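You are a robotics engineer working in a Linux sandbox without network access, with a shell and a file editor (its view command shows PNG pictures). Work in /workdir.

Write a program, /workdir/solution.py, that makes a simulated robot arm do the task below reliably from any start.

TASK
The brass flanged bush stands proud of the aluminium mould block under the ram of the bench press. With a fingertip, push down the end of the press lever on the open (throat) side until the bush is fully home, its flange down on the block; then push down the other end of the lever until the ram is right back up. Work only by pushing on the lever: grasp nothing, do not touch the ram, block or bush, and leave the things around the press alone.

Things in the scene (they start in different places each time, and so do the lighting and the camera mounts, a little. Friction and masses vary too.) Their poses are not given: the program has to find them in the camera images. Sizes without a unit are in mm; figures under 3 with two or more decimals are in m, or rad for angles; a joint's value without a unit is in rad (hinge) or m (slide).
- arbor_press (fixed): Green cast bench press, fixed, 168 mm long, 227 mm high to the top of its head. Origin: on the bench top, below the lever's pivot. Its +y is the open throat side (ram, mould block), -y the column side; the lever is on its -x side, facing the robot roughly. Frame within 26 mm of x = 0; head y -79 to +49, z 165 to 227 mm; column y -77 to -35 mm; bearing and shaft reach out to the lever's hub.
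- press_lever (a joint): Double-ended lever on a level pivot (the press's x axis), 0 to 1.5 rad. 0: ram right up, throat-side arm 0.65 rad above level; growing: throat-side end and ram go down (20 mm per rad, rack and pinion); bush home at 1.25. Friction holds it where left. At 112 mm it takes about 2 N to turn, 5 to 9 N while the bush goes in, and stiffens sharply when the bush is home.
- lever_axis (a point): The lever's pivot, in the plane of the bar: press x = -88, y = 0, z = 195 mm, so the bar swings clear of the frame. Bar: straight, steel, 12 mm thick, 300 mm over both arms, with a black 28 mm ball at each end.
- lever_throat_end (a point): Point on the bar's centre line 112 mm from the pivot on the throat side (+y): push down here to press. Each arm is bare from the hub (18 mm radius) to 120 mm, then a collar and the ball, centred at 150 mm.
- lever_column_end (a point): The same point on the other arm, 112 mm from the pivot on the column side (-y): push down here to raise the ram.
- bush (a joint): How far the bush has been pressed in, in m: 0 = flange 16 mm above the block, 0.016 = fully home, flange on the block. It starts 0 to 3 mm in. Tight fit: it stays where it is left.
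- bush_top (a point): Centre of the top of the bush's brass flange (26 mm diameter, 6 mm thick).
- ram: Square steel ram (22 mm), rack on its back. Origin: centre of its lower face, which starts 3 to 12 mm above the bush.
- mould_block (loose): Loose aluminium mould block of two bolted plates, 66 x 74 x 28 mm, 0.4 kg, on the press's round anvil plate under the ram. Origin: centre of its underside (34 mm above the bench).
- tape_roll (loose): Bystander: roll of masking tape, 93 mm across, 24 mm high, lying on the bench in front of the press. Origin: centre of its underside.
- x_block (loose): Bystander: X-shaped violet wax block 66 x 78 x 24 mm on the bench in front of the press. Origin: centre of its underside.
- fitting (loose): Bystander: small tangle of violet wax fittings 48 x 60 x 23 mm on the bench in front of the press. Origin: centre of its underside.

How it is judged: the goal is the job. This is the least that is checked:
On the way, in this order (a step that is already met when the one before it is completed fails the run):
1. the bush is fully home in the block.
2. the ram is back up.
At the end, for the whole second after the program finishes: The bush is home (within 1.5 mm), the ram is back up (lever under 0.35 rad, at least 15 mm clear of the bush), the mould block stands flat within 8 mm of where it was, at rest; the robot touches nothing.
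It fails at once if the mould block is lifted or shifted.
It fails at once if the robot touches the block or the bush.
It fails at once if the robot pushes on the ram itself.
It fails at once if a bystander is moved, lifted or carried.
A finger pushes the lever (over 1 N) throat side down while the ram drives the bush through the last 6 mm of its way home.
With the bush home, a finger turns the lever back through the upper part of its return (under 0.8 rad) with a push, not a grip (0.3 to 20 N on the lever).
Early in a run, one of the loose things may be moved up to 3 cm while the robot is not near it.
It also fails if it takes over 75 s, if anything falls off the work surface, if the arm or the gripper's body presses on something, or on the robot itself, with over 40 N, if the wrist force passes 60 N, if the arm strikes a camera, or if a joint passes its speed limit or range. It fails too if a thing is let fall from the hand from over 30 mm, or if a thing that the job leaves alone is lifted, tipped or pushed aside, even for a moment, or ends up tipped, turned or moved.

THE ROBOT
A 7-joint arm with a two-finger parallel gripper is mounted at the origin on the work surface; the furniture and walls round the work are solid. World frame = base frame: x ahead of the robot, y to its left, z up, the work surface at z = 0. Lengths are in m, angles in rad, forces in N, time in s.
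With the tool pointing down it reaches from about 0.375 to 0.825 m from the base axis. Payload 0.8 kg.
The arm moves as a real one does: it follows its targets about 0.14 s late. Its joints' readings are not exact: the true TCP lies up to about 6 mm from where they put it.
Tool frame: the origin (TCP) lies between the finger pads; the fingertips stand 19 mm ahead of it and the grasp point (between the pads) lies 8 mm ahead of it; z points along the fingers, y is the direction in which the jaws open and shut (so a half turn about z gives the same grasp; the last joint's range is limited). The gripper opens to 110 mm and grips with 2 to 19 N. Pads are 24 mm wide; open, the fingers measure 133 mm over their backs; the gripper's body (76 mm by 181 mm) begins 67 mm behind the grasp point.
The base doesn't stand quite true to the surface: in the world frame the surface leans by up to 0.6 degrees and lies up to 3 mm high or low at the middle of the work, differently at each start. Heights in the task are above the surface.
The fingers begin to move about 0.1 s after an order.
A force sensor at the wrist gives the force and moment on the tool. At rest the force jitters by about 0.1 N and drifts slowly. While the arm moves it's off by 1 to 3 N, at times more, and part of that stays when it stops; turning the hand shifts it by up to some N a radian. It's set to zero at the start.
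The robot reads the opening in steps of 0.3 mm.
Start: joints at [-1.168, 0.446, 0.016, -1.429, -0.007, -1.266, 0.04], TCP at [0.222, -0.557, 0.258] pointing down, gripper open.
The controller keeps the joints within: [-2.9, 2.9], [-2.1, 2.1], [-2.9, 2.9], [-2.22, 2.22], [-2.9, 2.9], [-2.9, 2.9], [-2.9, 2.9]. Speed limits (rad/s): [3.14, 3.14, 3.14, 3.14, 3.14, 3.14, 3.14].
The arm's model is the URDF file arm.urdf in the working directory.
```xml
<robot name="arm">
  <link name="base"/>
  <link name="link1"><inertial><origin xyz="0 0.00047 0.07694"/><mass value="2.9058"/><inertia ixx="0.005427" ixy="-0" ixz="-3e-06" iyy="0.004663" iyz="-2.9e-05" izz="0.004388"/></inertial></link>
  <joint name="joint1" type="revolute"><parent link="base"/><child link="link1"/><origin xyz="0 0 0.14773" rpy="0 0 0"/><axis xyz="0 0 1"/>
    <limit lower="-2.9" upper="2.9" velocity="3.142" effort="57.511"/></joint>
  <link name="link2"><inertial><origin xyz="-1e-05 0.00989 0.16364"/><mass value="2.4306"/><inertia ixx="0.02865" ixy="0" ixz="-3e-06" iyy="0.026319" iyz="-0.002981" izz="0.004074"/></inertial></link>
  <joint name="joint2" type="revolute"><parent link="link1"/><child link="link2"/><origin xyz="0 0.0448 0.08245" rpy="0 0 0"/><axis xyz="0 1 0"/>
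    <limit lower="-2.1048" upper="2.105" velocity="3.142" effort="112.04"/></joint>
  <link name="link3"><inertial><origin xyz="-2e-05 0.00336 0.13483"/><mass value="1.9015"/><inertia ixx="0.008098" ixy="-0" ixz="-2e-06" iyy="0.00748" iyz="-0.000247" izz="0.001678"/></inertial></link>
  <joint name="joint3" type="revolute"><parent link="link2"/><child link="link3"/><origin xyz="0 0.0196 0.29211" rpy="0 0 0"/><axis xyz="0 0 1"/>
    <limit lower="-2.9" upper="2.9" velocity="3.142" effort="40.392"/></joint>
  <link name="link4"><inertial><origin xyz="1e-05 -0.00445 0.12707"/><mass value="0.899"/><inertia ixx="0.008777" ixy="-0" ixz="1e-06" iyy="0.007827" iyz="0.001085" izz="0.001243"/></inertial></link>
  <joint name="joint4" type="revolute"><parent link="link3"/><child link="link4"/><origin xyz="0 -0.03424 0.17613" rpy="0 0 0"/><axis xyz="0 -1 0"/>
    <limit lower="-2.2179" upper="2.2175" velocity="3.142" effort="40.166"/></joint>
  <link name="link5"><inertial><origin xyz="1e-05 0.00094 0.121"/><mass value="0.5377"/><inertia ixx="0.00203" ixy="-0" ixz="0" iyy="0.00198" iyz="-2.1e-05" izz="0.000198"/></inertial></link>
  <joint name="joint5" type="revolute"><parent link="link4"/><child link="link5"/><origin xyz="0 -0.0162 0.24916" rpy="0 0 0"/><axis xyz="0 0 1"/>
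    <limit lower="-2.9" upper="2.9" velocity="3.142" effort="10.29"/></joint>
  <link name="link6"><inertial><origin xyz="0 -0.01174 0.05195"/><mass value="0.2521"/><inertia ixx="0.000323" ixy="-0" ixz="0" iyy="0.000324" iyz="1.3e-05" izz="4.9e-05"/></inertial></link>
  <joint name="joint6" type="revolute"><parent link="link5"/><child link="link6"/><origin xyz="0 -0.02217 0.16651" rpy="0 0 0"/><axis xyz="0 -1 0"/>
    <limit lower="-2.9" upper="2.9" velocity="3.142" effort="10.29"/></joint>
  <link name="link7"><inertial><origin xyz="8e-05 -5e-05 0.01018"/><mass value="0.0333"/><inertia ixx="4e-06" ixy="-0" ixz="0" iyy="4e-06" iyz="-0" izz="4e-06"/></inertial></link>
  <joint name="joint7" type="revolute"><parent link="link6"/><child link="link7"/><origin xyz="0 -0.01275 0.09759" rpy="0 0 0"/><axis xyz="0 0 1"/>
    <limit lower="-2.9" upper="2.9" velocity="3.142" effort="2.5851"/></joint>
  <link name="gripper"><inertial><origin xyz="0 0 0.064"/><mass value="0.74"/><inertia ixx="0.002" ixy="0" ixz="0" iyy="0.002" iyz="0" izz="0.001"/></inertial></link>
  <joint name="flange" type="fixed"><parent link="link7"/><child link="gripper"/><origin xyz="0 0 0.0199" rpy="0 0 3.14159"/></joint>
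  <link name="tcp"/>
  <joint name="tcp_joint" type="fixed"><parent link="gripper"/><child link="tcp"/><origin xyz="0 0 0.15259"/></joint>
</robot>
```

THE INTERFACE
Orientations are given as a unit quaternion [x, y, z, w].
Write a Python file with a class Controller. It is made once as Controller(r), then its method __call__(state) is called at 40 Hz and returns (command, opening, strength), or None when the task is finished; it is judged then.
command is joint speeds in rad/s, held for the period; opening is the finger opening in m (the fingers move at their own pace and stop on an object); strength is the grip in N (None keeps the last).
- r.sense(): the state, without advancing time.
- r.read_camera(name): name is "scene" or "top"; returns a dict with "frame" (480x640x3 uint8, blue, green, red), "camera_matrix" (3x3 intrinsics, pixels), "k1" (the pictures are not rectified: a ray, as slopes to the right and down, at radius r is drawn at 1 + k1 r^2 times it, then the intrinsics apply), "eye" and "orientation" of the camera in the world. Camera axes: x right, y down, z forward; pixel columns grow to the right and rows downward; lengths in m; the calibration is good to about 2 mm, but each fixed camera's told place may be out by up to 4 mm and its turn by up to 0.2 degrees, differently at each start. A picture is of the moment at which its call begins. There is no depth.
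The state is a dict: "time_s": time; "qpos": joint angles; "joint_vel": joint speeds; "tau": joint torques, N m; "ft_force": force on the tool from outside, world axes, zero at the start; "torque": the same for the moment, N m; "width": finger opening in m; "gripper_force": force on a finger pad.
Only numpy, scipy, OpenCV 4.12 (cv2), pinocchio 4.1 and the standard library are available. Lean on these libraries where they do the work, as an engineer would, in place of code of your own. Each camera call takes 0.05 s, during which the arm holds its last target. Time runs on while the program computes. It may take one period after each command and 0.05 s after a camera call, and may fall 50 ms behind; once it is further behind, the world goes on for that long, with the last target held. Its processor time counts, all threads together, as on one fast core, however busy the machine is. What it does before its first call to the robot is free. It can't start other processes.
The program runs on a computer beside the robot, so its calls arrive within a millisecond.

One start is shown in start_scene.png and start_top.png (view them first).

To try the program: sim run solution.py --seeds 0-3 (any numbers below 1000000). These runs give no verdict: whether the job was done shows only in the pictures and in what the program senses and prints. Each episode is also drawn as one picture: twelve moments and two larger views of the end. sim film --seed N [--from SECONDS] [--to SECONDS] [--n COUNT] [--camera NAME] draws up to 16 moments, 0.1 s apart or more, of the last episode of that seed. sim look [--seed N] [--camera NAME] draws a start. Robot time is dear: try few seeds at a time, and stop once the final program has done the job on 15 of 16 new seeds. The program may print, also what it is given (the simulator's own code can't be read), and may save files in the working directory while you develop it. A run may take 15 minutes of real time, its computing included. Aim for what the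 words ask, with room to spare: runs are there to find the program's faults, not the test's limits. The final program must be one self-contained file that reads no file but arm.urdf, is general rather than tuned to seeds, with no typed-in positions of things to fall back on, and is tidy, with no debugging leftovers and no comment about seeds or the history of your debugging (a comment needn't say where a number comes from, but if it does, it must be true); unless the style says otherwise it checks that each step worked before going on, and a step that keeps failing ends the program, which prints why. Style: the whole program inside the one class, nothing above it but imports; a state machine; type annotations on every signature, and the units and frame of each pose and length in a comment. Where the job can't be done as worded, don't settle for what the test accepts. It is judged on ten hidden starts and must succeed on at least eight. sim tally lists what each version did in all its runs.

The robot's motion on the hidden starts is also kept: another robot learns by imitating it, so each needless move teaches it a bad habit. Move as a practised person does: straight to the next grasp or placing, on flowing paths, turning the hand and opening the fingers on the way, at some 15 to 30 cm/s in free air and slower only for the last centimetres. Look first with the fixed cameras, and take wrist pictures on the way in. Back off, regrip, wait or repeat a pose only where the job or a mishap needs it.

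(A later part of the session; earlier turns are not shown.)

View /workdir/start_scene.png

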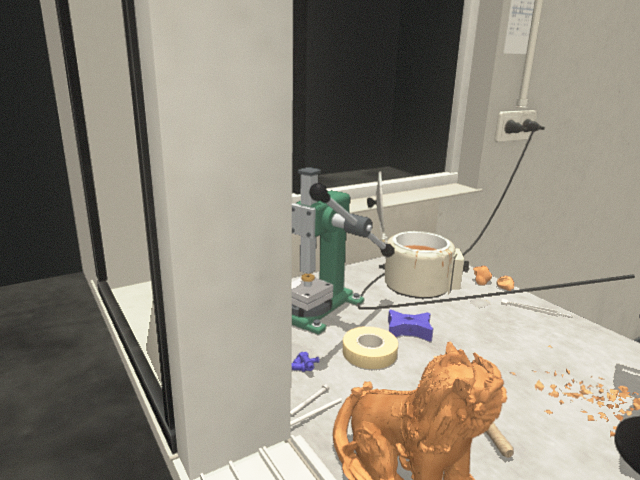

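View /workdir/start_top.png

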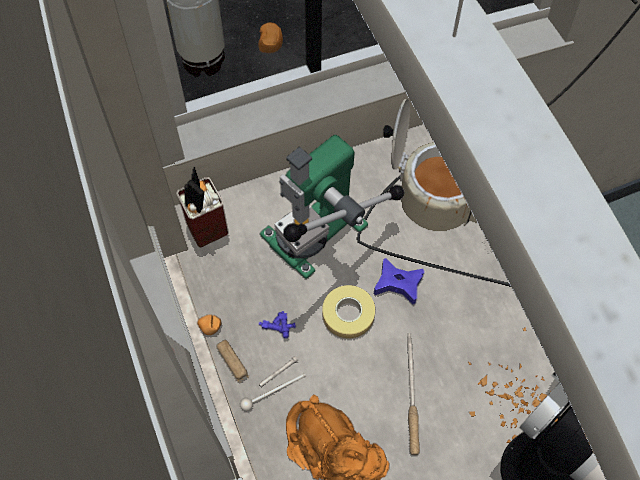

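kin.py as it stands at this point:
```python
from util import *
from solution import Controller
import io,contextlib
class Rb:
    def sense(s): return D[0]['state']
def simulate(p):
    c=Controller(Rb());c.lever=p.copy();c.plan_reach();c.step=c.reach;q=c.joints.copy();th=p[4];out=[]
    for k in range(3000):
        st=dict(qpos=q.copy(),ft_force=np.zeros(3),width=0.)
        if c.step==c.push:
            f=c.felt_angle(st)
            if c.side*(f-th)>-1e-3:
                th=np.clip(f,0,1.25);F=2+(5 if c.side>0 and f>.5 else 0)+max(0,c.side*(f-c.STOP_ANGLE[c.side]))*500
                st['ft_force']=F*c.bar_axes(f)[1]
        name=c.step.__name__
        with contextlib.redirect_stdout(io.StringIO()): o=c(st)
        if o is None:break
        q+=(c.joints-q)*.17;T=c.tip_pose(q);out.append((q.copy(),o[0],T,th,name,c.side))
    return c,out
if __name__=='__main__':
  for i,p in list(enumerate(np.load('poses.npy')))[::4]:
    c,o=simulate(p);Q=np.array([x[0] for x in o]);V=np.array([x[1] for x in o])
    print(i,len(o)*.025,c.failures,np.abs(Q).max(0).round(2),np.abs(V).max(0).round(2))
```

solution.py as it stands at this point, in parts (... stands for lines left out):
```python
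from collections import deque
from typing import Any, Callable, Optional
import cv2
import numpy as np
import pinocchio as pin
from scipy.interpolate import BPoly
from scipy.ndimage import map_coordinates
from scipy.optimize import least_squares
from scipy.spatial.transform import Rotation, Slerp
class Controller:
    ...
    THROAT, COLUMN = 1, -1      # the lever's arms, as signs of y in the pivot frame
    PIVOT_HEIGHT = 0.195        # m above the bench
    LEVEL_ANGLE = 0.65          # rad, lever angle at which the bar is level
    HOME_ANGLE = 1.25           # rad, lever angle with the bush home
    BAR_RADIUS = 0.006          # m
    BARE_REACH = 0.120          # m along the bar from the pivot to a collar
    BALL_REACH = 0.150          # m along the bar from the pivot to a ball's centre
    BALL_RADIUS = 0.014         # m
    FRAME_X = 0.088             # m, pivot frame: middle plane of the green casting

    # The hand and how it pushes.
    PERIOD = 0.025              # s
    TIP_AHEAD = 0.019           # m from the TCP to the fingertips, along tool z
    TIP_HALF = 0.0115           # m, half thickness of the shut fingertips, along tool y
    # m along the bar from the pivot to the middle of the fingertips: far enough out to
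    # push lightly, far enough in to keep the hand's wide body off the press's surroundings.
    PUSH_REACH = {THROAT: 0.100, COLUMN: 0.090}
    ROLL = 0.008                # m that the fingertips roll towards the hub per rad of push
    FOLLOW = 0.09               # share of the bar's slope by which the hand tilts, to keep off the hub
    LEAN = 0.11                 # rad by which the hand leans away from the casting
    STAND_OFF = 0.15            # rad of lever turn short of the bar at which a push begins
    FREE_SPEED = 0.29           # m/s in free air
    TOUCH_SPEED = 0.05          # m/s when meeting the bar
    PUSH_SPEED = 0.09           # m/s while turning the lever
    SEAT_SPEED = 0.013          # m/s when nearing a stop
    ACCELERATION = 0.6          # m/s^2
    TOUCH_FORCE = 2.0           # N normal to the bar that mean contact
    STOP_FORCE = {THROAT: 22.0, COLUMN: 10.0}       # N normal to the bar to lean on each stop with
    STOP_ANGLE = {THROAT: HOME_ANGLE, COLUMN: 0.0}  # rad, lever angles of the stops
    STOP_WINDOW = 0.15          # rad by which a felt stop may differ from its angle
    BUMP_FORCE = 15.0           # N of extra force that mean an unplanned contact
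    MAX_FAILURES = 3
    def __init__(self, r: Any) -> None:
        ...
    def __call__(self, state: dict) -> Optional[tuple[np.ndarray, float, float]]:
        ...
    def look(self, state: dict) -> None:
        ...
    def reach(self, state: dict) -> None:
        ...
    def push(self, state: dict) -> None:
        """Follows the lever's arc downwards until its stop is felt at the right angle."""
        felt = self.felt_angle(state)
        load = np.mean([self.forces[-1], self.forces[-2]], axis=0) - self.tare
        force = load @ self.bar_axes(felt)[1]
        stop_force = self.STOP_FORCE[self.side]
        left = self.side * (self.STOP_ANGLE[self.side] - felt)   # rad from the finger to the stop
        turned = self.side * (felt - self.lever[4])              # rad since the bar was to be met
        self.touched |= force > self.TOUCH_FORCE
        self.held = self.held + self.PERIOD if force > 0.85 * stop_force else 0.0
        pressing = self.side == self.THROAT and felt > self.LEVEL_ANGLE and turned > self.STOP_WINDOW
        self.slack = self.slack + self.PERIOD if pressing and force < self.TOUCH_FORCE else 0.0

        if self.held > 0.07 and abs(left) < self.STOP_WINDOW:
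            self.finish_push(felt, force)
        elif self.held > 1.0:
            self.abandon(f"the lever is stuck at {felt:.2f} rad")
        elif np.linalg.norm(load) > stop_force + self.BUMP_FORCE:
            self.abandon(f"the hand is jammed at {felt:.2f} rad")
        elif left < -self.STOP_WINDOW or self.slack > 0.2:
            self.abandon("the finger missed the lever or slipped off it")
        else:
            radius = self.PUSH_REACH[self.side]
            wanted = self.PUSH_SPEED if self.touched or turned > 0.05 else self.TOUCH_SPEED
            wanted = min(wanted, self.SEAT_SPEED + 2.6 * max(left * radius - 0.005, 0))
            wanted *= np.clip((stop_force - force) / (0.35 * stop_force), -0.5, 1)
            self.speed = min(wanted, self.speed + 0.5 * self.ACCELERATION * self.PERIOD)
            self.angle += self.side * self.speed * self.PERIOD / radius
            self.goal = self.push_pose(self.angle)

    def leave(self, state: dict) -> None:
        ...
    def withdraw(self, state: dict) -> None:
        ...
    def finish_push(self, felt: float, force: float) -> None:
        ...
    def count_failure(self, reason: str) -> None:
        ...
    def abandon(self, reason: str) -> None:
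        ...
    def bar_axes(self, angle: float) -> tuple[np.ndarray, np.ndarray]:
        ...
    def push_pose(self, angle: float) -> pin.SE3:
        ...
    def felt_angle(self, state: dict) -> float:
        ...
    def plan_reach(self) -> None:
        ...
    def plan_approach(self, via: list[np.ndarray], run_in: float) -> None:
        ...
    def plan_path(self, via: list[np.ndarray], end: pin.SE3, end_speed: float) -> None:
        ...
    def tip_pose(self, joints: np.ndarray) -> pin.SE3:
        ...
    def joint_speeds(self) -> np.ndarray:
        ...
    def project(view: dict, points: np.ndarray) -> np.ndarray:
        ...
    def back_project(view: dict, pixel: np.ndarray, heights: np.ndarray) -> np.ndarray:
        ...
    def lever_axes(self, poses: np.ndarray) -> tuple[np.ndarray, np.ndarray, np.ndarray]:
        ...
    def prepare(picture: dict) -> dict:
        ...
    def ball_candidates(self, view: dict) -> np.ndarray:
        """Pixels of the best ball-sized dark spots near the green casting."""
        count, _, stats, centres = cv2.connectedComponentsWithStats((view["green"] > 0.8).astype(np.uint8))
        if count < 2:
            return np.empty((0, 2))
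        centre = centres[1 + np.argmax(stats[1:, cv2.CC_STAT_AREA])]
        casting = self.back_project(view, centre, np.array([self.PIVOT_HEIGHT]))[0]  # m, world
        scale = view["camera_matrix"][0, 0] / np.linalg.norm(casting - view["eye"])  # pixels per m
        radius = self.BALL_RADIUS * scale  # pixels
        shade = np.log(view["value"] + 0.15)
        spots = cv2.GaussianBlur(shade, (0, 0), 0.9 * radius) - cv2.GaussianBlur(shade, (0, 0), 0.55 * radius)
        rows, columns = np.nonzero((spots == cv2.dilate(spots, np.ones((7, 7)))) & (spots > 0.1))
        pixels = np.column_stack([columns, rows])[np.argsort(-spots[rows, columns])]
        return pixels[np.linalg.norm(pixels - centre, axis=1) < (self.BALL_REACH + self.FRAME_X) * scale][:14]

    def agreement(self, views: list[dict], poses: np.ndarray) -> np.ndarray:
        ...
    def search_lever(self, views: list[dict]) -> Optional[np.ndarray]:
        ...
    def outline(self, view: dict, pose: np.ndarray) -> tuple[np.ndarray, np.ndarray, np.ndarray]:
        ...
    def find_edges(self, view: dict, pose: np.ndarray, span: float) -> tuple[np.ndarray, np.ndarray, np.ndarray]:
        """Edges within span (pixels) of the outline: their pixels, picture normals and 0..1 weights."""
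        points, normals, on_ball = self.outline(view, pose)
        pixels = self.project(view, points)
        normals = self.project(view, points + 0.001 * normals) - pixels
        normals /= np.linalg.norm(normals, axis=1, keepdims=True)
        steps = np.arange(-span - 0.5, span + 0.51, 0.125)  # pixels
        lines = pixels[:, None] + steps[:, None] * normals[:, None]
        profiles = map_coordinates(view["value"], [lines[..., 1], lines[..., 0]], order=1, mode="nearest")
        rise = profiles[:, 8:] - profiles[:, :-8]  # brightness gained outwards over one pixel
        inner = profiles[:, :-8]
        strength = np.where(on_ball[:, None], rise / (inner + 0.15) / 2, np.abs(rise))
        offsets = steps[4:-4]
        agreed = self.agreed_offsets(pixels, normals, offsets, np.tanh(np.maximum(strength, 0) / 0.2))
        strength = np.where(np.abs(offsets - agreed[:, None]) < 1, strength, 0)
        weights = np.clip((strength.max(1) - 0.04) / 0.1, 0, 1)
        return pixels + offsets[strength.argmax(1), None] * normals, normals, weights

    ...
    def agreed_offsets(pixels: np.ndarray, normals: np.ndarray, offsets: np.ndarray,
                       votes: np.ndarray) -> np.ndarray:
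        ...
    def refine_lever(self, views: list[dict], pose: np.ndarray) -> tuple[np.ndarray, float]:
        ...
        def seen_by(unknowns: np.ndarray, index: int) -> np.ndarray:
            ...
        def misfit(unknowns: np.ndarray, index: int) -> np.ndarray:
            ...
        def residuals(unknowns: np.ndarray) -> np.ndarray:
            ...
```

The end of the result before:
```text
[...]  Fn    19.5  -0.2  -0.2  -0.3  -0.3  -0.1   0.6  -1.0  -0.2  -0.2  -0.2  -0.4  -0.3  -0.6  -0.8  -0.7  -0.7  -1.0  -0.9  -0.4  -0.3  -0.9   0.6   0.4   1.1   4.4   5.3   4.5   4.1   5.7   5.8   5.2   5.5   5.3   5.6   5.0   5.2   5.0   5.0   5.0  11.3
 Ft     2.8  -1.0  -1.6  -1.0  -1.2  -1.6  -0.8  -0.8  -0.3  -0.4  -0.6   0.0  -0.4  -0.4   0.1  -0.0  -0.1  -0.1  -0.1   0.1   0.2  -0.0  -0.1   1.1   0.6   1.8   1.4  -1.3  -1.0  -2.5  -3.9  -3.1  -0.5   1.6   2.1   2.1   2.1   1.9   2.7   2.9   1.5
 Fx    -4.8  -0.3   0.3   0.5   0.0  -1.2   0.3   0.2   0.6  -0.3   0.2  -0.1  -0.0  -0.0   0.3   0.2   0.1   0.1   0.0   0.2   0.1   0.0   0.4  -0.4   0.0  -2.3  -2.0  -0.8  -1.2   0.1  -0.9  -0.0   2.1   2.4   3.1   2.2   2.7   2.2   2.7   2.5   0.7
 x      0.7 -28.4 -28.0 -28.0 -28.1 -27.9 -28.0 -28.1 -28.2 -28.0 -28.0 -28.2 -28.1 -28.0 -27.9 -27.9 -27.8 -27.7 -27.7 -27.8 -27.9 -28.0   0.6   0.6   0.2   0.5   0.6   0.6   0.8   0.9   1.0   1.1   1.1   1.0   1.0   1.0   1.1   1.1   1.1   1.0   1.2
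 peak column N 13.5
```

```bash
cd /workdir; python - <<'E'
s=open('solution.py').read()
def rep(a,b):
    global s
    assert a in s,a
    s=s.replace(a,b)
rep("TIP_HALF = 0.0115           # m, half thickness of the shut fingertips, along tool y","TIP_HALF = 0.009            # m along tool y from the middle of the shut fingertips to their edge")
rep("ROLL = 0.008","ROLL = 0.006")
rep("{THROAT: 0.100, COLUMN: 0.090}","{THROAT: 0.099, COLUMN: 0.088}")
rep("    SEAT_SPEED = 0.013          # m/s when nearing a stop\n","    SEAT_SPEED = {THROAT: 0.02, COLUMN: 0.013}      # m/s when nearing each stop\n")
rep("self.SEAT_SPEED +","self.SEAT_SPEED[self.side] +")
rep("(self.BALL_REACH + self.FRAME_X) * scale][:14]","near][:14]")
rep("        return pixels[np.linalg.norm","        near = (self.BALL_REACH + self.FRAME_X) * scale  # pixels\n        return pixels[np.linalg.norm")
rep("""Edges within span (pixels) of the outline:""","""Edges up to span (pixels) from the outline:""")
open('solution.py','w').write(s)
E
cat solution.py; python kin.py | head -3 && sim run solution.py --seeds 1000-1007
```

```text
from collections import deque
from typing import Any, Callable, Optional

import cv2
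import numpy as np
import pinocchio as pin
from scipy.interpolate import BPoly
from scipy.ndimage import map_coordinates
from scipy.optimize import least_squares
from scipy.spatial.transform import Rotation, Slerp


class Controller:
    """Presses the bush home and raises the ram again by pushing on the lever with shut fingers.

    States: look -> reach -> push (throat side) -> reach -> push (column side) -> leave -> done.
    A push that goes wrong leads through withdraw back to look, a limited number of times.

    Units are m, rad, s and N, and positions are in the world frame, unless a comment says otherwise.
    The pivot frame has the press's axes and its origin at the lever's pivot.
    A lever pose is [pivot x, y, z (m, world), press yaw (rad, about world z), lever angle (rad)].
    """

    # The press.
    THROAT, COLUMN = 1, -1      # the lever's arms, as signs of y in the pivot frame
    PIVOT_HEIGHT = 0.195        # m above the bench
    LEVEL_ANGLE = 0.65          # rad, lever angle at which the bar is level
    HOME_ANGLE = 1.25           # rad, lever angle with the bush home
    BAR_RADIUS = 0.006          # m
    BARE_REACH = 0.120          # m along the bar from the pivot to a collar
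    BALL_REACH = 0.150          # m along the bar from the pivot to a ball's centre
    BALL_RADIUS = 0.014         # m
    FRAME_X = 0.088             # m, pivot frame: middle plane of the green casting

    # The hand and how it pushes.
    PERIOD = 0.025              # s
    TIP_AHEAD = 0.019           # m from the TCP to the fingertips, along tool z
    TIP_HALF = 0.009            # m along tool y from the middle of the shut fingertips to their edge
    # m along the bar from the pivot to the middle of the fingertips: far enough out to
    # push lightly, far enough in to keep the hand's wide body off the press's surroundings.
    PUSH_REACH = {THROAT: 0.099, COLUMN: 0.088}
    ROLL = 0.006                # m that the fingertips roll towards the hub per rad of push
    FOLLOW = 0.09               # share of the bar's slope by which the hand tilts, to keep off the hub
    LEAN = 0.11                 # rad by which the hand leans away from the casting
    STAND_OFF = 0.15            # rad of lever turn short of the bar at which a push begins
    FREE_SPEED = 0.29           # m/s in free air
    TOUCH_SPEED = 0.05          # m/s when meeting the bar
    PUSH_SPEED = 0.09           # m/s while turning the lever
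    SEAT_SPEED = {THROAT: 0.02, COLUMN: 0.013}      # m/s when nearing each stop
    ACCELERATION = 0.6          # m/s^2
    TOUCH_FORCE = 2.0           # N normal to the bar that mean contact
    STOP_FORCE = {THROAT: 22.0, COLUMN: 10.0}       # N normal to the bar to lean on each stop with
    STOP_ANGLE = {THROAT: HOME_ANGLE, COLUMN: 0.0}  # rad, lever angles of the stops
    STOP_WINDOW = 0.15          # rad by which a felt stop may differ from its angle
    BUMP_FORCE = 15.0           # N of extra force that mean an unplanned contact
    MAX_FAILURES = 3

    def __init__(self, r: Any) -> None:
        self.model = pin.buildModelFromUrdf("arm.urdf")
        tcp = self.model.frames[self.model.getFrameId("tcp")]
        ahead = pin.SE3(np.eye(3), np.array([0, 0, self.TIP_AHEAD]))  # m, tool frame
        self.tip_frame = self.model.addFrame(
            pin.Frame("tip", tcp.parentJoint, tcp.placement * ahead, pin.FrameType.OP_FRAME))
        self.data = self.model.createData()
        self.robot = r
        self.joints = np.array(r.sense()["qpos"])   # rad, the joint target commanded so far
        self.goal = self.tip_pose(self.joints)      # fingertip pose to command next (m, world)
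        self.lever = np.zeros(5)                    # lever pose, as last seen or felt
        self.side = self.THROAT                     # the arm being worked on
        self.path: deque[pin.SE3] = deque()         # fingertip poses (m, world), one per period
        self.forces: deque[np.ndarray] = deque(maxlen=6)  # latest wrist forces (N, world)
        self.tare = np.zeros(3)                     # N, world: wrist force just before a push
        self.angle = 0.0                            # rad, lever angle that the goal stands for
        self.speed = 0.0                            # m/s of the goal along the push
        self.touched = False                        # whether this push has met the bar
        self.held = 0.0                             # s spent against a stop
        self.slack = 0.0                            # s spent pressing without resistance
        self.least_force = np.inf                   # N, lowest wrist force on the present path
        self.failures = 0
        self.step: Optional[Callable[[dict], None]] = self.look  # the state; None when done

    def __call__(self, state: dict) -> Optional[tuple[np.ndarray, float, float]]:
        self.forces.append(np.array(state["ft_force"]))
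        if self.step is not None:
            self.step(state)
        if self.step is None:
            return None
        return self.joint_speeds(), 0.0, 10.0

    # ---------------------------------------------------------------- states

    def look(self, state: dict) -> None:
        """Finds the lever with the two fixed cameras."""
        views = [self.prepare(self.robot.read_camera(name)) for name in ("top", "scene")]
        pose = self.search_lever(views)
        if pose is not None:
            pose, quality = self.refine_lever(views, pose)
            if quality > 0.6:
                self.lever = pose
                print(f"lever found: pivot {pose[:3].round(3)} m, yaw {pose[3]:.2f} rad, angle {pose[4]:.2f} rad")
                self.plan_reach()
                self.step = self.reach
                return
        self.count_failure("the lever is not recognised in the pictures")
        if self.failures >= self.MAX_FAILURES:
            self.step = None

    def reach(self, state: dict) -> None:
        """Moves through free air to just above the bar and runs on into the push."""
        force = np.linalg.norm(state["ft_force"])
        self.least_force = min(self.least_force, force)
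        if force > self.least_force + self.BUMP_FORCE:
            self.abandon("the hand met something on its way to the lever")
            return
        self.goal = self.path.popleft()
        if not self.path:
            self.tare = np.mean(self.forces, axis=0)
            self.angle = self.lever[4] - self.side * self.STAND_OFF
            self.speed, self.touched, self.held, self.slack = self.TOUCH_SPEED, False, 0.0, 0.0
            self.step = self.push

    def push(self, state: dict) -> None:
        """Follows the lever's arc downwards until its stop is felt at the right angle."""
        felt = self.felt_angle(state)
        load = np.mean([self.forces[-1], self.forces[-2]], axis=0) - self.tare
        force = load @ self.bar_axes(felt)[1]
        stop_force = self.STOP_FORCE[self.side]
        left = self.side * (self.STOP_ANGLE[self.side] - felt)   # rad from the finger to the stop
        turned = self.side * (felt - self.lever[4])              # rad since the bar was to be met
        self.touched |= force > self.TOUCH_FORCE
        self.held = self.held + self.PERIOD if force > 0.85 * stop_force else 0.0
        pressing = self.side == self.THROAT and felt > self.LEVEL_ANGLE and turned > self.STOP_WINDOW
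        self.slack = self.slack + self.PERIOD if pressing and force < self.TOUCH_FORCE else 0.0

        if self.held > 0.07 and abs(left) < self.STOP_WINDOW:
            self.finish_push(felt, force)
        elif self.held > 1.0:
            self.abandon(f"the lever is stuck at {felt:.2f} rad")
        elif np.linalg.norm(load) > stop_force + self.BUMP_FORCE:
            self.abandon(f"the hand is jammed at {felt:.2f} rad")
        elif left < -self.STOP_WINDOW or self.slack > 0.2:
            self.abandon("the finger missed the lever or slipped off it")
        else:
            radius = self.PUSH_REACH[self.side]
            wanted = self.PUSH_SPEED if self.touched or turned > 0.05 else self.TOUCH_SPEED
            wanted = min(wanted, self.SEAT_SPEED[self.side] + 2.6 * max(left * radius - 0.005, 0))
            wanted *= np.clip((stop_force - force) / (0.35 * stop_force), -0.5, 1)
            self.speed = min(wanted, self.speed + 0.5 * self.ACCELERATION * self.PERIOD)
            self.angle += self.side * self.speed * self.PERIOD / radius
            self.goal = self.push_pose(self.angle)

    def leave(self, state: dict) -> None:
        """Lifts the finger clear of the lever, which ends the job."""
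        if self.path:
            self.goal = self.path.popleft()
        else:
            self.step = None

    def withdraw(self, state: dict) -> None:
        """Takes the hand out of the cameras' view of the lever after a mishap."""
        if self.path:
            self.goal = self.path.popleft()
        else:
            self.step = self.look if self.failures < self.MAX_FAILURES else None

    # ----------------------------------------------------------- transitions

    def finish_push(self, felt: float, force: float) -> None:
        """Goes on from a stop: over the hub to the other arm, or up and away."""
        print(f"{'bush home' if self.side == self.THROAT else 'ram up'}: {force:.0f} N at {felt:.2f} rad")
        self.lever[4] = self.STOP_ANGLE[self.side]
        lift = self.goal.translation + [0, 0, 0.06]  # m, world
        if self.side == self.THROAT:
            self.side = self.COLUMN
            self.plan_approach([(self.goal.translation + lift) / 2, lift], 0.05)
            self.step = self.reach
        else:
            self.plan_path([], pin.SE3(self.goal.rotation, lift), 0.0)
            self.step = self.leave

    def count_failure(self, reason: str) -> None:
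        """Reports a failed step."""
        self.failures += 1
        print(f"{'giving up' if self.failures >= self.MAX_FAILURES else 'trying again'}: {reason}")

    def abandon(self, reason: str) -> None:
        """Breaks off a move: straight up, then aside on the robot's side of the lever."""
        self.count_failure(reason)
        x_axis, y_axis, _ = self.lever_axes(self.lever)
        aside = self.lever[:3] - 0.03 * x_axis - 0.28 * y_axis + [0, 0, 0.14]  # m, world
        above = np.append(self.goal.translation[:2], aside[2] + 0.04)          # m, world
        self.plan_path([above, above], pin.SE3(self.push_pose(self.LEVEL_ANGLE).rotation, aside), 0.0)
        self.step = self.withdraw

    # ---------------------------------------------------------------- motion

    def bar_axes(self, angle: float) -> tuple[np.ndarray, np.ndarray]:
        """Unit vectors (world) at a lever angle: out along the arm worked on, and the bar's upward normal."""
        x_axis, _, along = self.lever_axes(np.append(self.lever[:4], angle))
        return self.side * along, np.cross(x_axis, along)

    def push_pose(self, angle: float) -> pin.SE3:
        """Fingertip pose (m, world) resting on the bar at a lever angle, the pads' width across the bar."""
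        rise = self.LEVEL_ANGLE - angle
        outward, normal = self.bar_axes(angle)
        height = self.BAR_RADIUS + self.TIP_HALF * abs(np.sin((1 - self.FOLLOW) * rise))  # m above the bar's axis
        reach = self.PUSH_REACH[self.side] + self.ROLL * self.side * rise  # m along the bar from the pivot
        turn = Rotation.from_euler("ZYX", [self.lever[3], -self.LEAN, np.pi + self.FOLLOW * rise])
        return pin.SE3(turn.as_matrix(), self.lever[:3] + reach * outward + height * normal)

    def felt_angle(self, state: dict) -> float:
        """The lever angle (rad) that the measured fingertip position stands for."""
        lag = self.tip_pose(np.array(state["qpos"])).translation - self.goal.translation  # m, world
        outward, normal = self.bar_axes(self.angle)
        return self.angle - self.side * np.arctan2(lag @ normal, self.PUSH_REACH[self.side] + lag @ outward)

    def plan_reach(self) -> None:
        """Plans a swing round the base, rising above the lever, to the arm worked on."""
        start, end = self.goal.translation, self.push_pose(self.lever[4]).translation  # m, world
        via = (2 * start + end) / 3
        via[:2] *= np.linalg.norm(end[:2]) / np.linalg.norm(via[:2])
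        via[2] = self.lever[2] + 0.19
        self.plan_approach([via], 0.09)

    def plan_approach(self, via: list[np.ndarray], run_in: float) -> None:
        """Plans a path past via (m, world) that comes down on the bar along its normal, from run_in (m)."""
        angle = self.lever[4] - self.side * self.STAND_OFF
        end = self.push_pose(angle)
        normal = self.bar_axes(angle)[1]
        self.plan_path(via + [end.translation + share * run_in * normal for share in (1.0, 0.5)],
                       end, self.TOUCH_SPEED)
        self.least_force = np.inf

    def plan_path(self, via: list[np.ndarray], end: pin.SE3, end_speed: float) -> None:
        """Times a Bezier curve from the present goal to end, with via (m, world) as control points."""
        share = np.linspace(0, 1, 400)
        points = BPoly(np.array([self.goal.translation, *via, end.translation])[:, None], [0, 1])(share)
        pieces = np.linalg.norm(np.diff(points, axis=0), axis=1) + 1e-9
        length = np.append(0, np.cumsum(pieces))  # m along the curve
        bend = np.linalg.norm(np.gradient(np.gradient(points, length, axis=0), length, axis=0), axis=1)
        limit = np.minimum(self.FREE_SPEED ** 2, self.ACCELERATION / (bend + 1e-6))  # speed squared
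        limit[0], limit[-1] = 0.0, end_speed ** 2
        speed = np.sqrt((limit + 2 * self.ACCELERATION * np.abs(length[:, None] - length)).min(1))
        times = np.append(0, np.cumsum(2 * pieces / (speed[1:] + speed[:-1])))
        ticks = np.linspace(0, times[-1], int(times[-1] / self.PERIOD) + 2)[1:]
        done = np.interp(ticks, times, length / length[-1])
        places = np.column_stack([np.interp(ticks, times, column) for column in points.T])
        turns = Slerp([0, 1], Rotation.from_matrix([self.goal.rotation, end.rotation]))(done ** 2 * (3 - 2 * done))
        self.path = deque(pin.SE3(turn, place) for turn, place in zip(turns.as_matrix(), places))

    def tip_pose(self, joints: np.ndarray) -> pin.SE3:
        """Pose (m, world) of the point between the fingertips, with the tool's axes."""
        pin.framesForwardKinematics(self.model, self.data, joints)
        return self.data.oMf[self.tip_frame].copy()

    def joint_speeds(self) -> np.ndarray:
        """Joint speeds (rad/s) that bring the joint target to the goal in one period, elbow kept upright."""
        joints = self.joints.copy()
        joints[2] *= 0.9
        for _ in range(3):
            error = pin.log6(self.tip_pose(joints).actInv(self.goal)).vector
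            jacobian = pin.computeFrameJacobian(self.model, self.data, joints, self.tip_frame, pin.LOCAL)
            joints += jacobian.T @ np.linalg.solve(jacobian @ jacobian.T + 1e-5 * np.eye(6), error)
< truncated lines 264-266 >
...el.velocityLimit)))
        self.joints = self.joints + speeds * self.PERIOD
        return speeds

    # ---------------------------------------------------------------- vision

    @staticmethod
    def project(view: dict, points: np.ndarray) -> np.ndarray:
        """Pixels (column, row) of points (m, world)."""
        local = (points - view["eye"]) @ view["rotation"]
        slopes = local[..., :2] / local[..., 2:]
        slopes *= 1 + view["k1"] * (slopes[..., :1] ** 2 + slopes[..., 1:] ** 2)
        return slopes * np.diag(view["camera_matrix"])[:2] + view["camera_matrix"][:2, 2]

    @staticmethod
    def back_project(view: dict, pixel: np.ndarray, heights: np.ndarray) -> np.ndarray:
        """Points (m, world) at which a pixel's ray has the given heights (m, world z)."""
        slopes = cv2.undistortPoints(np.array([[pixel]], float), view["camera_matrix"],
                                     np.array([view["k1"], 0, 0, 0]))[0, 0]
        ray = view["rotation"] @ np.append(slopes, 1)
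        return view["eye"] + np.outer((heights - view["eye"][2]) / ray[2], ray)

    def lever_axes(self, poses: np.ndarray) -> tuple[np.ndarray, np.ndarray, np.ndarray]:
        """Unit vectors (world) of lever poses: the press's x and y, and the bar's throat arm."""
        yaw, rise = poses[..., 3], self.LEVEL_ANGLE - poses[..., 4:]
        x_axis = np.stack([np.cos(yaw), np.sin(yaw), np.zeros_like(yaw)], -1)
        y_axis = np.stack([-np.sin(yaw), np.cos(yaw), np.zeros_like(yaw)], -1)
        return x_axis, y_axis, np.cos(rise) * y_axis + np.sin(rise) * np.array([0, 0, 1])

    @staticmethod
    def prepare(picture: dict) -> dict:
        """A camera's picture with its brightness and its 0..1 maps of black, green and steel."""
        colour = cv2.GaussianBlur(picture["frame"].astype(np.float32), (0, 0), 0.6)
        blue, green, red = cv2.split(colour)
        value = np.maximum(np.maximum(blue, red), green)
        darkest, bright = np.percentile(value[::3, ::3], [0.5, 80]).tolist()
        value = np.maximum(value - darkest, 0) / max(bright - darkest, 1)
        is_green = np.clip(((green - np.maximum(blue, red)) / (green + 10) - 0.06) / 0.08, 0, 1)
        is_black = np.clip((0.5 - value) / 0.3, 0, 1) * (1 - is_green)
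        return {**picture, "rotation": Rotation.from_quat(picture["orientation"]).as_matrix(),
                "value": value, "green": is_green, "black": is_black,
                "steel": (1 - is_green) * (1 - is_black)}

    def ball_candidates(self, view: dict) -> np.ndarray:
        """Pixels of the best ball-sized dark spots near the green casting."""
        count, _, stats, centres = cv2.connectedComponentsWithStats((view["green"] > 0.8).astype(np.uint8))
        if count < 2:
            return np.empty((0, 2))
        centre = centres[1 + np.argmax(stats[1:, cv2.CC_STAT_AREA])]
        casting = self.back_project(view, centre, np.array([self.PIVOT_HEIGHT]))[0]  # m, world
        scale = view["camera_matrix"][0, 0] / np.linalg.norm(casting - view["eye"])  # pixels per m
        radius = self.BALL_RADIUS * scale  # pixels
        shade = np.log(view["value"] + 0.15)
        spots = cv2.GaussianBlur(shade, (0, 0), 0.9 * radius) - cv2.GaussianBlur(shade, (0, 0), 0.55 * radius)
        rows, columns = np.nonzero((spots == cv2.dilate(spots, np.ones((7, 7)))) & (spots > 0.1))
        pixels = np.column_stack([columns, rows])[np.argsort(-spots[rows, columns])]
        near = (self.BALL_REACH + self.FRAME_X) * scale  # pixels
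        return pixels[np.linalg.norm(pixels - centre, axis=1) < near][:14]

    def agreement(self, views: list[dict], poses: np.ndarray) -> np.ndarray:
        """How well (0..1) the press's colours are where each lever pose puts them, per view."""
        # Sample points: m from the pivot along the press's x, y and z and along the bar.
        ball = [(x, 0, 0, side * (self.BALL_REACH + s)) for side in (1, -1)
                for x, s in ((0.008, 0), (-0.008, 0), (0, 0.008), (0, -0.008), (0, -0.022))]
        bar = [(0, 0, 0, side * s) for side in (1, -1) for s in (0.035, 0.06, 0.085, 0.108)]
        head = [(self.FRAME_X + x, y, 0.028, 0) for x in (-0.016, 0.016) for y in (-0.068, -0.035, -0.005)]
        column = [(self.FRAME_X - 0.02, -0.06, z, 0) for z in (-0.02, -0.06)]
        x_axis, y_axis, along = self.lever_axes(poses)
        basis = np.stack([x_axis, y_axis, np.cross(x_axis, y_axis), along], 1)
        scores = np.zeros((len(views), len(poses)))
        for colour, samples in (("black", ball), ("steel", bar), ("green", head + column)):
            points = poses[:, None, :3] + np.array(samples) @ basis  # m, world
            for score, view in zip(scores, views):
                pixels = self.project(view, points).astype(np.float32)
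                score += cv2.remap(view[colour], pixels, None, cv2.INTER_LINEAR).mean(1) / 3
        return scores

    def search_lever(self, views: list[dict]) -> Optional[np.ndarray]:
        """Rough lever pose: tries each dark spot of the first view as the column-side ball."""
        yaw, angle = (grid.ravel() for grid in np.meshgrid(np.arange(-1.2, 1.2, 0.03), np.arange(0, 1.35, 0.04)))
        poses = np.column_stack([np.zeros((len(yaw), 3)), yaw, angle])
        arm = self.BALL_REACH * self.lever_axes(poses)[2]  # m, world: from that ball to the pivot
        best, best_score = None, 0.0
        for pixel in self.ball_candidates(views[0]):
            poses[:, :3] = self.back_project(views[0], pixel, self.PIVOT_HEIGHT - arm[:, 2]) + arm
            scores = np.array([1.0, 0.4]) @ self.agreement(views, poses)
            if scores.max() > best_score:
                best, best_score = poses[scores.argmax()].copy(), scores.max()
        return best

    def outline(self, view: dict, pose: np.ndarray) -> tuple[np.ndarray, np.ndarray, np.ndarray]:
        """The lever's outline in a view: points (m, world), outward normals (world), which are on a ball."""
        along = self.lever_axes(pose)[2]
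        turn = np.linspace(-2.0, 2.0, 17)[:, None]       # rad round a ball, leaving out the collar
        reach = np.linspace(0.035, 0.105, 8)[:, None]    # m along the bare bar from the pivot
        points, normals, on_ball = [], [], []
        for side in (1, -1):
            centre = pose[:3] + side * self.BALL_REACH * along
            sight = (centre - view["eye"]) / np.linalg.norm(centre - view["eye"])
            outward = side * (along - (along @ sight) * sight)
            outward /= np.linalg.norm(outward)
            across = pin.skew(sight) @ outward
            rim = np.cos(turn) * outward + np.sin(turn) * across
            points.append(centre + self.BALL_RADIUS * rim)
            normals.append(rim)
            for normal in (across, -across):
                points.append(pose[:3] + side * reach * along + self.BAR_RADIUS * normal)
                normals.append(np.ones_like(reach) * normal)
            on_ball += [True] * len(turn) + [False] * 2 * len(reach)
        return np.vstack(points), np.vstack(normals), np.array(on_ball)

    def find_edges(self, view: dict, pose: np.ndarray, span: float) -> tuple[np.ndarray, np.ndarray, np.ndarray]:
        """Edges up to span (pixels) from the outline: their pixels, picture normals and 0..1 weights."""
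        points, normals, on_ball = self.outline(view, pose)
        pixels = self.project(view, points)
        normals = self.project(view, points + 0.001 * normals) - pixels
        normals /= np.linalg.norm(normals, axis=1, keepdims=True)
        steps = np.arange(-span - 0.5, span + 0.51, 0.125)  # pixels
        lines = pixels[:, None] + steps[:, None] * normals[:, None]
        profiles = map_coordinates(view["value"], [lines[..., 1], lines[..., 0]], order=1, mode="nearest")
        rise = profiles[:, 8:] - profiles[:, :-8]  # brightness gained outwards over one pixel
        inner = profiles[:, :-8]
        strength = np.where(on_ball[:, None], rise / (inner + 0.15) / 2, np.abs(rise))
        offsets = steps[4:-4]
        agreed = self.agreed_offsets(pixels, normals, offsets, np.tanh(np.maximum(strength, 0) / 0.2))
        strength = np.where(np.abs(offsets - agreed[:, None]) < 1, strength, 0)
        weights = np.clip((strength.max(1) - 0.04) / 0.1, 0, 1)
        return pixels + offsets[strength.argmax(1), None] * normals, normals, weights

    @staticmethod
    def agreed_offsets(pixels: np.ndarray, normals: np.ndarray, offsets: np.ndarray,
                       votes: np.ndarray) -> np.ndarray:
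        """Normal offsets (pixels) of the outline for the shift of its two ends that wins most votes."""
        centred = pixels - pixels.mean(0)
        along, across = np.linalg.svd(centred, full_matrices=False)[2]
        share = 0.5 + (centred @ along) / np.ptp(centred @ along)
        shifts = np.linspace(offsets[0], offsets[-1], 21)  # pixels
        first, second, slide = (grid[..., None] for grid in np.ix_(shifts, shifts, shifts))
        tried = (share * first + (1 - share) * second) * (normals @ across) + slide * (normals @ along)
        index = np.rint((tried - offsets[0]) / (offsets[1] - offsets[0])).astype(int)
        won = votes[np.arange(len(pixels)), index.clip(0, len(offsets) - 1)]
        per_arm = won.reshape(*won.shape[:3], 2, -1).sum(-1)
        best = np.unravel_index(per_arm.max(2).sum(-1).argmax(), per_arm.shape[:2])
        slides = np.repeat(per_arm[best].argmax(0), len(pixels) // 2)
        return tried[best][slides, np.arange(len(pixels))]

    def refine_lever(self, views: list[dict], pose: np.ndarray) -> tuple[np.ndarray, float]:
        """Fits the lever pose to the edges; also gives the fit's quality (0..1) in the first view.

        Each view has four unknowns of its own: a shift across and along its line of sight (m),
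        for the error of the camera's told pose, and a bias of the balls' rims (pixels).
        """
        def seen_by(unknowns: np.ndarray, index: int) -> np.ndarray:
            shift = sight_frames[index] @ unknowns[5:].reshape(-1, 4)[index, :3]  # m, world
            return unknowns[:5] + np.append(shift, [0, 0])

        def misfit(unknowns: np.ndarray, index: int) -> np.ndarray:
            pixels, normals, _ = edges[index]
            points, _, on_ball = self.outline(views[index], seen_by(unknowns, index))
            bias = on_ball * unknowns[5:].reshape(-1, 4)[index, 3]
            return ((self.project(views[index], points) - pixels) * normals).sum(1) + bias

        def residuals(unknowns: np.ndarray) -> np.ndarray:
            errors = np.concatenate([misfit(unknowns, i) for i in range(len(views))])
            softened = 2 * errors / (1 + (4 * errors / span) ** 2) ** 0.25
            return np.concatenate([softened * np.concatenate([edge[2] for edge in edges]),
                                   unknowns[5:] / np.tile([0.003, 0.003, 0.012, 0.5], len(views)),
                                   [(unknowns[2] - self.PIVOT_HEIGHT) / 0.002]])

        sight_frames = [Rotation.align_vectors([pose[:3] - view["eye"]], [[0, 0, 1]])[0].as_matrix()
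                        for view in views]
        fit = np.append(pose, np.zeros(4 * len(views)))
        for span in (8.0, 5.0, 2.0):  # pixels
            edges = [self.find_edges(view, seen_by(fit, i), span) for i, view in enumerate(views)]
            fit = least_squares(residuals, fit, x_scale="jac", ftol=1e-3, max_nfev=10).x
        matched = np.mean((np.abs(misfit(fit, 0)) < 1) & (edges[0][2] > 0))
        return fit[:5], min(matched, self.agreement(views[:1], seen_by(fit, 0)[None])[0, 0])
0 10.05 0 [1.17 0.52 0.14 1.96 0.14 1.34 1.08] [0.61 0.46 0.15 0.29 0.09 0.44 0.36]
4 10.05 0 [1.17 0.55 0.13 1.91 0.14 1.34 1.05] [0.6  0.45 0.14 0.29 0.09 0.43 0.35]
8 10.125 0 [1.17 0.45 0.16 1.89 0.13 1.34 0.56] [0.63 0.35 0.18 0.28 0.11 0.44 0.48]
seed 1000: ran (12.37 s, 0.17 s of it while the program computed)
  peaks (forces smoothed over 0.04 s; joint_speed as a share of its limit): {'wrist_N': 22.48, 'joint_speed': 0.2}
  printed:
    lever found: pivot [0.474 0.252 0.195] m, yaw -0.24 rad, angle 0.17 rad
    bush home: 20 N at 1.29 rad
    ram up: 12 N at -0.03 rad
seed 1001: ran (11.61 s, 0.16 s of it while the program computed)
  peaks (forces smoothed over 0.04 s; joint_speed as a share of its limit): {'wrist_N': 24.49, 'joint_speed': 0.2}
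  printed:
    lever found: pivot [0.48  0.149 0.194] m, yaw 0.28 rad, angle 0.04 rad
    bush home: 21 N at 1.25 rad
    ram up: 10 N at -0.04 rad
seed 1002: ran (11.39 s, 0.17 s of it while the program computed)
  peaks (forces smoothed over 0.04 s; joint_speed as a share of its limit): {'wrist_N': 25.91, 'joint_speed': 0.2}
  printed:
    lever found: pivot [0.468 0.212 0.195] m, yaw -0.08 rad, angle 0.25 rad
    bush home: 20 N at 1.22 rad
    ram up: 11 N at -0.02 rad
seed 1003: ran (11.34 s, 0.19 s of it while the program computed)
  peaks (forces smoothed over 0.04 s; joint_speed as a share of its limit): {'wrist_N': 22.93, 'joint_speed': 0.21}
  printed:
    lever found: pivot [0.453 0.185 0.195] m, yaw 0.13 rad, angle 0.29 rad
    bush home: 20 N at 1.24 rad
    ram up: 11 N at -0.02 rad
seed 1004: ran (11.63 s, 0.13 s of it while the program computed)
  peaks (forces smoothed over 0.04 s; joint_speed as a share of its limit): {'wrist_N': 23.86, 'joint_speed': 0.21}
  printed:
    lever found: pivot [0.442 0.19  0.194] m, yaw -0.09 rad, angle 0.07 rad
    bush home: 20 N at 1.22 rad
    ram up: 11 N at -0.05 rad
seed 1005: ran (12.07 s, 0.15 s of it while the program computed)
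  peaks (forces smoothed over 0.04 s; joint_speed as a share of its limit): {'wrist_N': 23.47, 'joint_speed': 0.21}
  printed:
    lever found: pivot [0.445 0.245 0.195] m, yaw 0.11 rad, angle 0.21 rad
    bush home: 20 N at 1.25 rad
    ram up: 11 N at -0.06 rad
seed 1006: ran (11.88 s, 0.16 s of it while the program computed)
  peaks (forces smoothed over 0.04 s; joint_speed as a share of its limit): {'wrist_N': 24.49, 'joint_speed': 0.2}
  printed:
    lever found: pivot [0.463 0.247 0.195] m, yaw -0.20 rad, angle 0.19 rad
    bush home: 20 N at 1.26 rad
    ram up: 11 N at -0.01 rad
seed 1007: ran (12.25 s, 0.2 s of it while the program computed)
  peaks (forces smoothed over 0.04 s; joint_speed as a share of its limit): {'wrist_N': 25.34, 'joint_speed': 0.2}
  printed:
    lever found: pivot [0.448 0.27  0.194] m, yaw -0.24 rad, angle 0.11 rad
    bush home: 20 N at 1.26 rad
    ram up: 12 N at -0.03 rad
seed 1000 drawn, picture: /workdir/pics/film_24_1000.png
seed 1001 drawn, picture: /workdir/pics/film_24_1001.png
seed 1002 drawn, picture: /workdir/pics/film_24_1002.png
seed 1003 drawn, picture: /workdir/pics/film_24_1003.png
seed 1004 drawn, picture: /workdir/pics/film_24_1004.png
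seed 1005 drawn, picture: /workdir/pics/film_24_1005.png
seed 1006 drawn, picture: /workdir/pics/film_24_1006.png
seed 1007 drawn, picture: /workdir/pics/film_24_1007.png
8 run
```

```bash
cd /workdir; sed -i '/BARE_REACH/d; s/# m, pivot frame: middle plane/# m, pivot frame: x of the middle plane/' solution.py; python kin.py >/dev/null && sim run solution.py --seeds 1008-1015 | grep -v drawn; sim tally; python -c "
import cv2,glob,numpy as np
t=[]
for s in range(1000,1016):
    im=cv2.imread(glob.glob(f'pics/film_*_{s}.png')[-1]);im=(255*(im/255.)**.7).astype(np.uint8)
    t.append(np.hstack([im[800:1030,170:400],im[800:1030,810:1040]]))
cv2.imwrite('z.png',np.vstack([np.hstack(t[i:i+4]) for i in range(0,16,4)]))"
```

View /workdir/z.png

```text
seed 1008: ran (11.38 s, 0.16 s of it while the program computed)
  peaks (forces smoothed over 0.04 s; joint_speed as a share of its limit): {'wrist_N': 26.02, 'joint_speed': 0.2}
  printed:
    lever found: pivot [0.459 0.211 0.195] m, yaw 0.39 rad, angle 0.08 rad
    bush home: 21 N at 1.22 rad
    ram up: 10 N at -0.02 rad
seed 1009: ran (12.02 s, 0.14 s of it while the program computed)
  peaks (forces smoothed over 0.04 s; joint_speed as a share of its limit): {'wrist_N': 25.22, 'joint_speed': 0.21}
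  printed:
    lever found: pivot [0.448 0.216 0.195] m, yaw -0.16 rad, angle -0.00 rad
    bush home: 20 N at 1.24 rad
    ram up: 12 N at -0.05 rad
seed 1010: ran (11.4 s, 0.17 s of it while the program computed)
  peaks (forces smoothed over 0.04 s; joint_speed as a share of its limit): {'wrist_N': 25.75, 'joint_speed': 0.21}
  printed:
    lever found: pivot [0.45  0.188 0.195] m, yaw 0.39 rad, angle 0.02 rad
    bush home: 21 N at 1.25 rad
    ram up: 11 N at 0.00 rad
seed 1011: ran (11.6 s, 0.17 s of it while the program computed)
  peaks (forces smoothed over 0.04 s; joint_speed as a share of its limit): {'wrist_N': 28.35, 'joint_speed': 0.2}
  printed:
    lever found: pivot [0.468 0.253 0.195] m, yaw -0.33 rad, angle 0.29 rad
    bush home: 20 N at 1.25 rad
    ram up: 11 N at 0.01 rad
seed 1012: ran (11.13 s, 0.16 s of it while the program computed)
  peaks (forces smoothed over 0.04 s; joint_speed as a share of its limit): {'wrist_N': 28.45, 'joint_speed': 0.21}
  printed:
    lever found: pivot [0.467 0.218 0.195] m, yaw 0.28 rad, angle 0.30 rad
    bush home: 21 N at 1.21 rad
    ram up: 11 N at -0.01 rad
seed 1013: ran (12.11 s, 0.16 s of it while the program computed)
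  peaks (forces smoothed over 0.04 s; joint_speed as a share of its limit): {'wrist_N': 25.12, 'joint_speed': 0.19}
  printed:
    lever found: pivot [0.495 0.241 0.194] m, yaw -0.01 rad, angle 0.21 rad
    bush home: 20 N at 1.26 rad
    ram up: 11 N at -0.03 rad
seed 1014: ran (11.66 s, 0.16 s of it while the program computed)
  peaks (forces smoothed over 0.04 s; joint_speed as a share of its limit): {'wrist_N': 25.21, 'joint_speed': 0.2}
  printed:
    lever found: pivot [0.471 0.196 0.195] m, yaw 0.40 rad, angle 0.18 rad
    bush home: 21 N at 1.29 rad
    ram up: 10 N at -0.01 rad
seed 1015: ran (11.94 s, 0.17 s of it while the program computed)
  peaks (forces smoothed over 0.04 s; joint_speed as a share of its limit): {'wrist_N': 28.02, 'joint_speed': 0.2}
  printed:
    lever found: pivot [0.46  0.26  0.195] m, yaw -0.33 rad, angle 0.09 rad
    bush home: 20 N at 1.26 rad
    ram up: 11 N at -0.01 rad
8 run
version 1, grab.py: 4 runs, on seeds 0-3; peak wrist force 0 N, highest fall 0 mm, largest shift of a thing to be left alone 0 mm
version 2, dev.py: 1 runs, on seeds 3; peak wrist force 25 N, highest fall 0 mm, largest shift of a thing to be left alone 0 mm
version 3, dev.py: 4 runs, on seeds 19,28,41,50; peak wrist force 1 N, highest fall 0 mm, largest shift of a thing to be left alone 0 mm
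version 4, dev.py: 4 runs, on seeds 19,28,41,50; peak wrist force 28 N, highest fall 0 mm, largest shift of a thing to be left alone 0 mm
version 5, dev.py: 2 runs, on seeds 14-15; peak wrist force 22 N, highest fall 0 mm, largest shift of a thing to be left alone 0 mm
version 6, fault.py: 1 runs, on seeds 20; peak wrist force 21 N, highest fall 0 mm, largest shift of a thing to be left alone 0 mm
version 7, solution.py: 8 runs, on seeds 1000-1007; peak wrist force 26 N, highest fall 0 mm, largest shift of a thing to be left alone 0 mm
version 8, solution.py as it stands: 8 runs, on seeds 1008-1015; peak wrist force 28 N, highest fall 0 mm, largest shift of a thing to be left alone 0 mm
```

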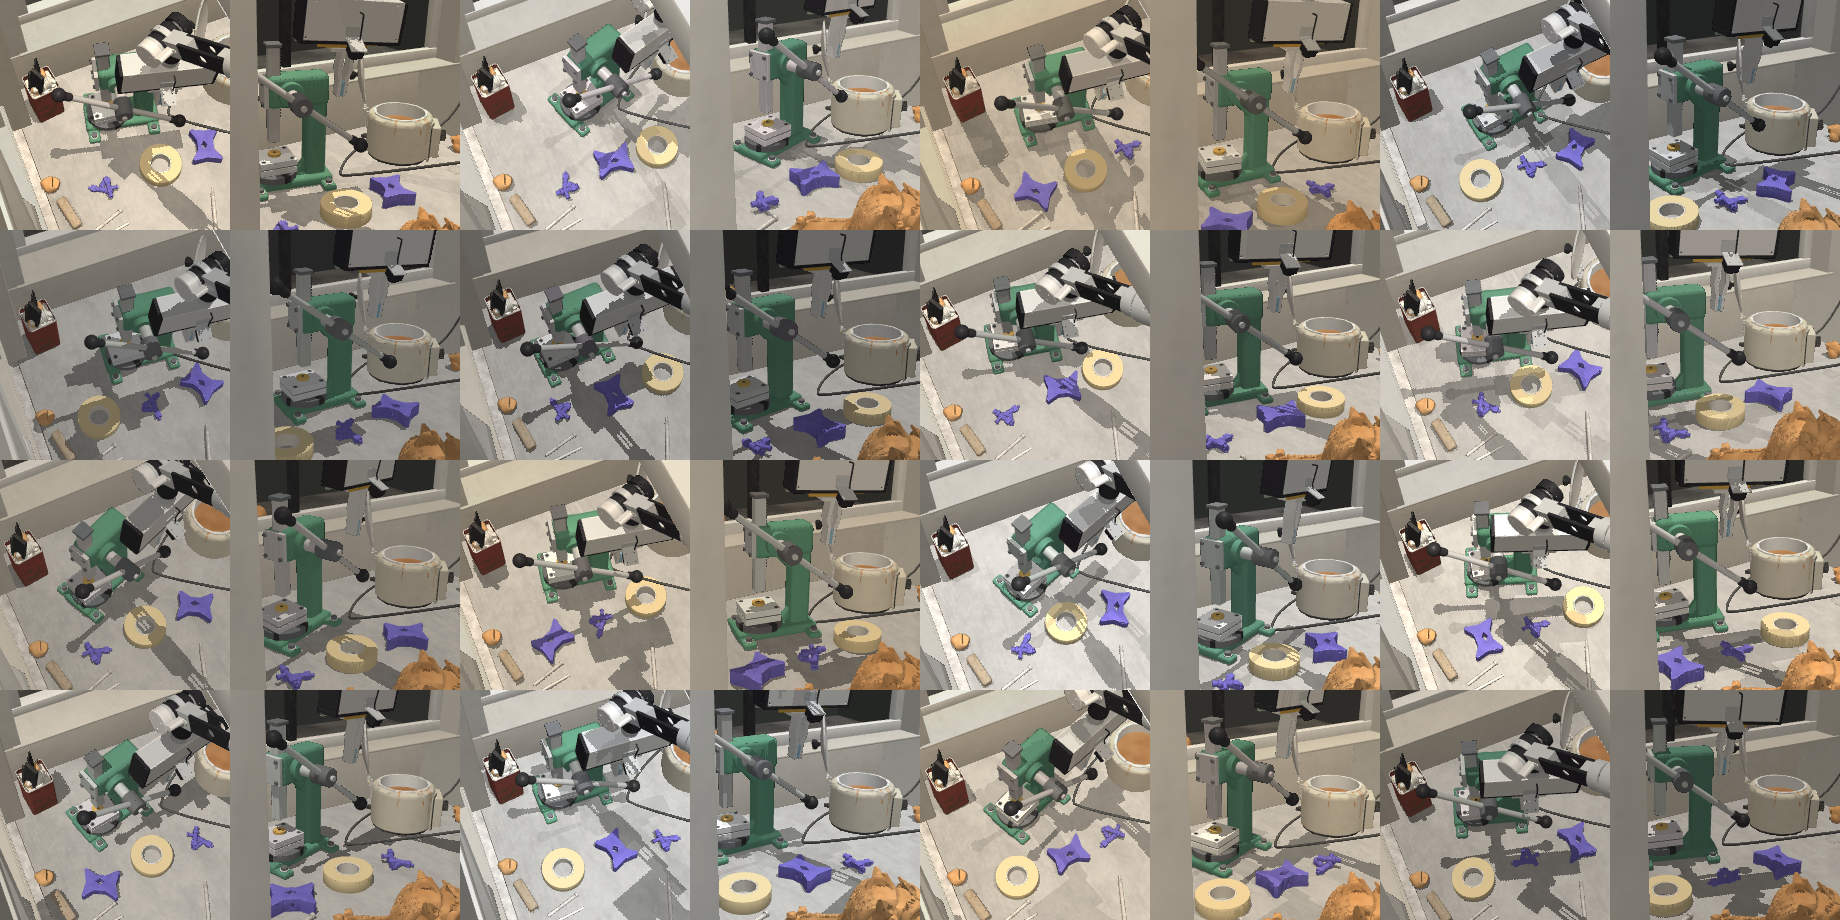

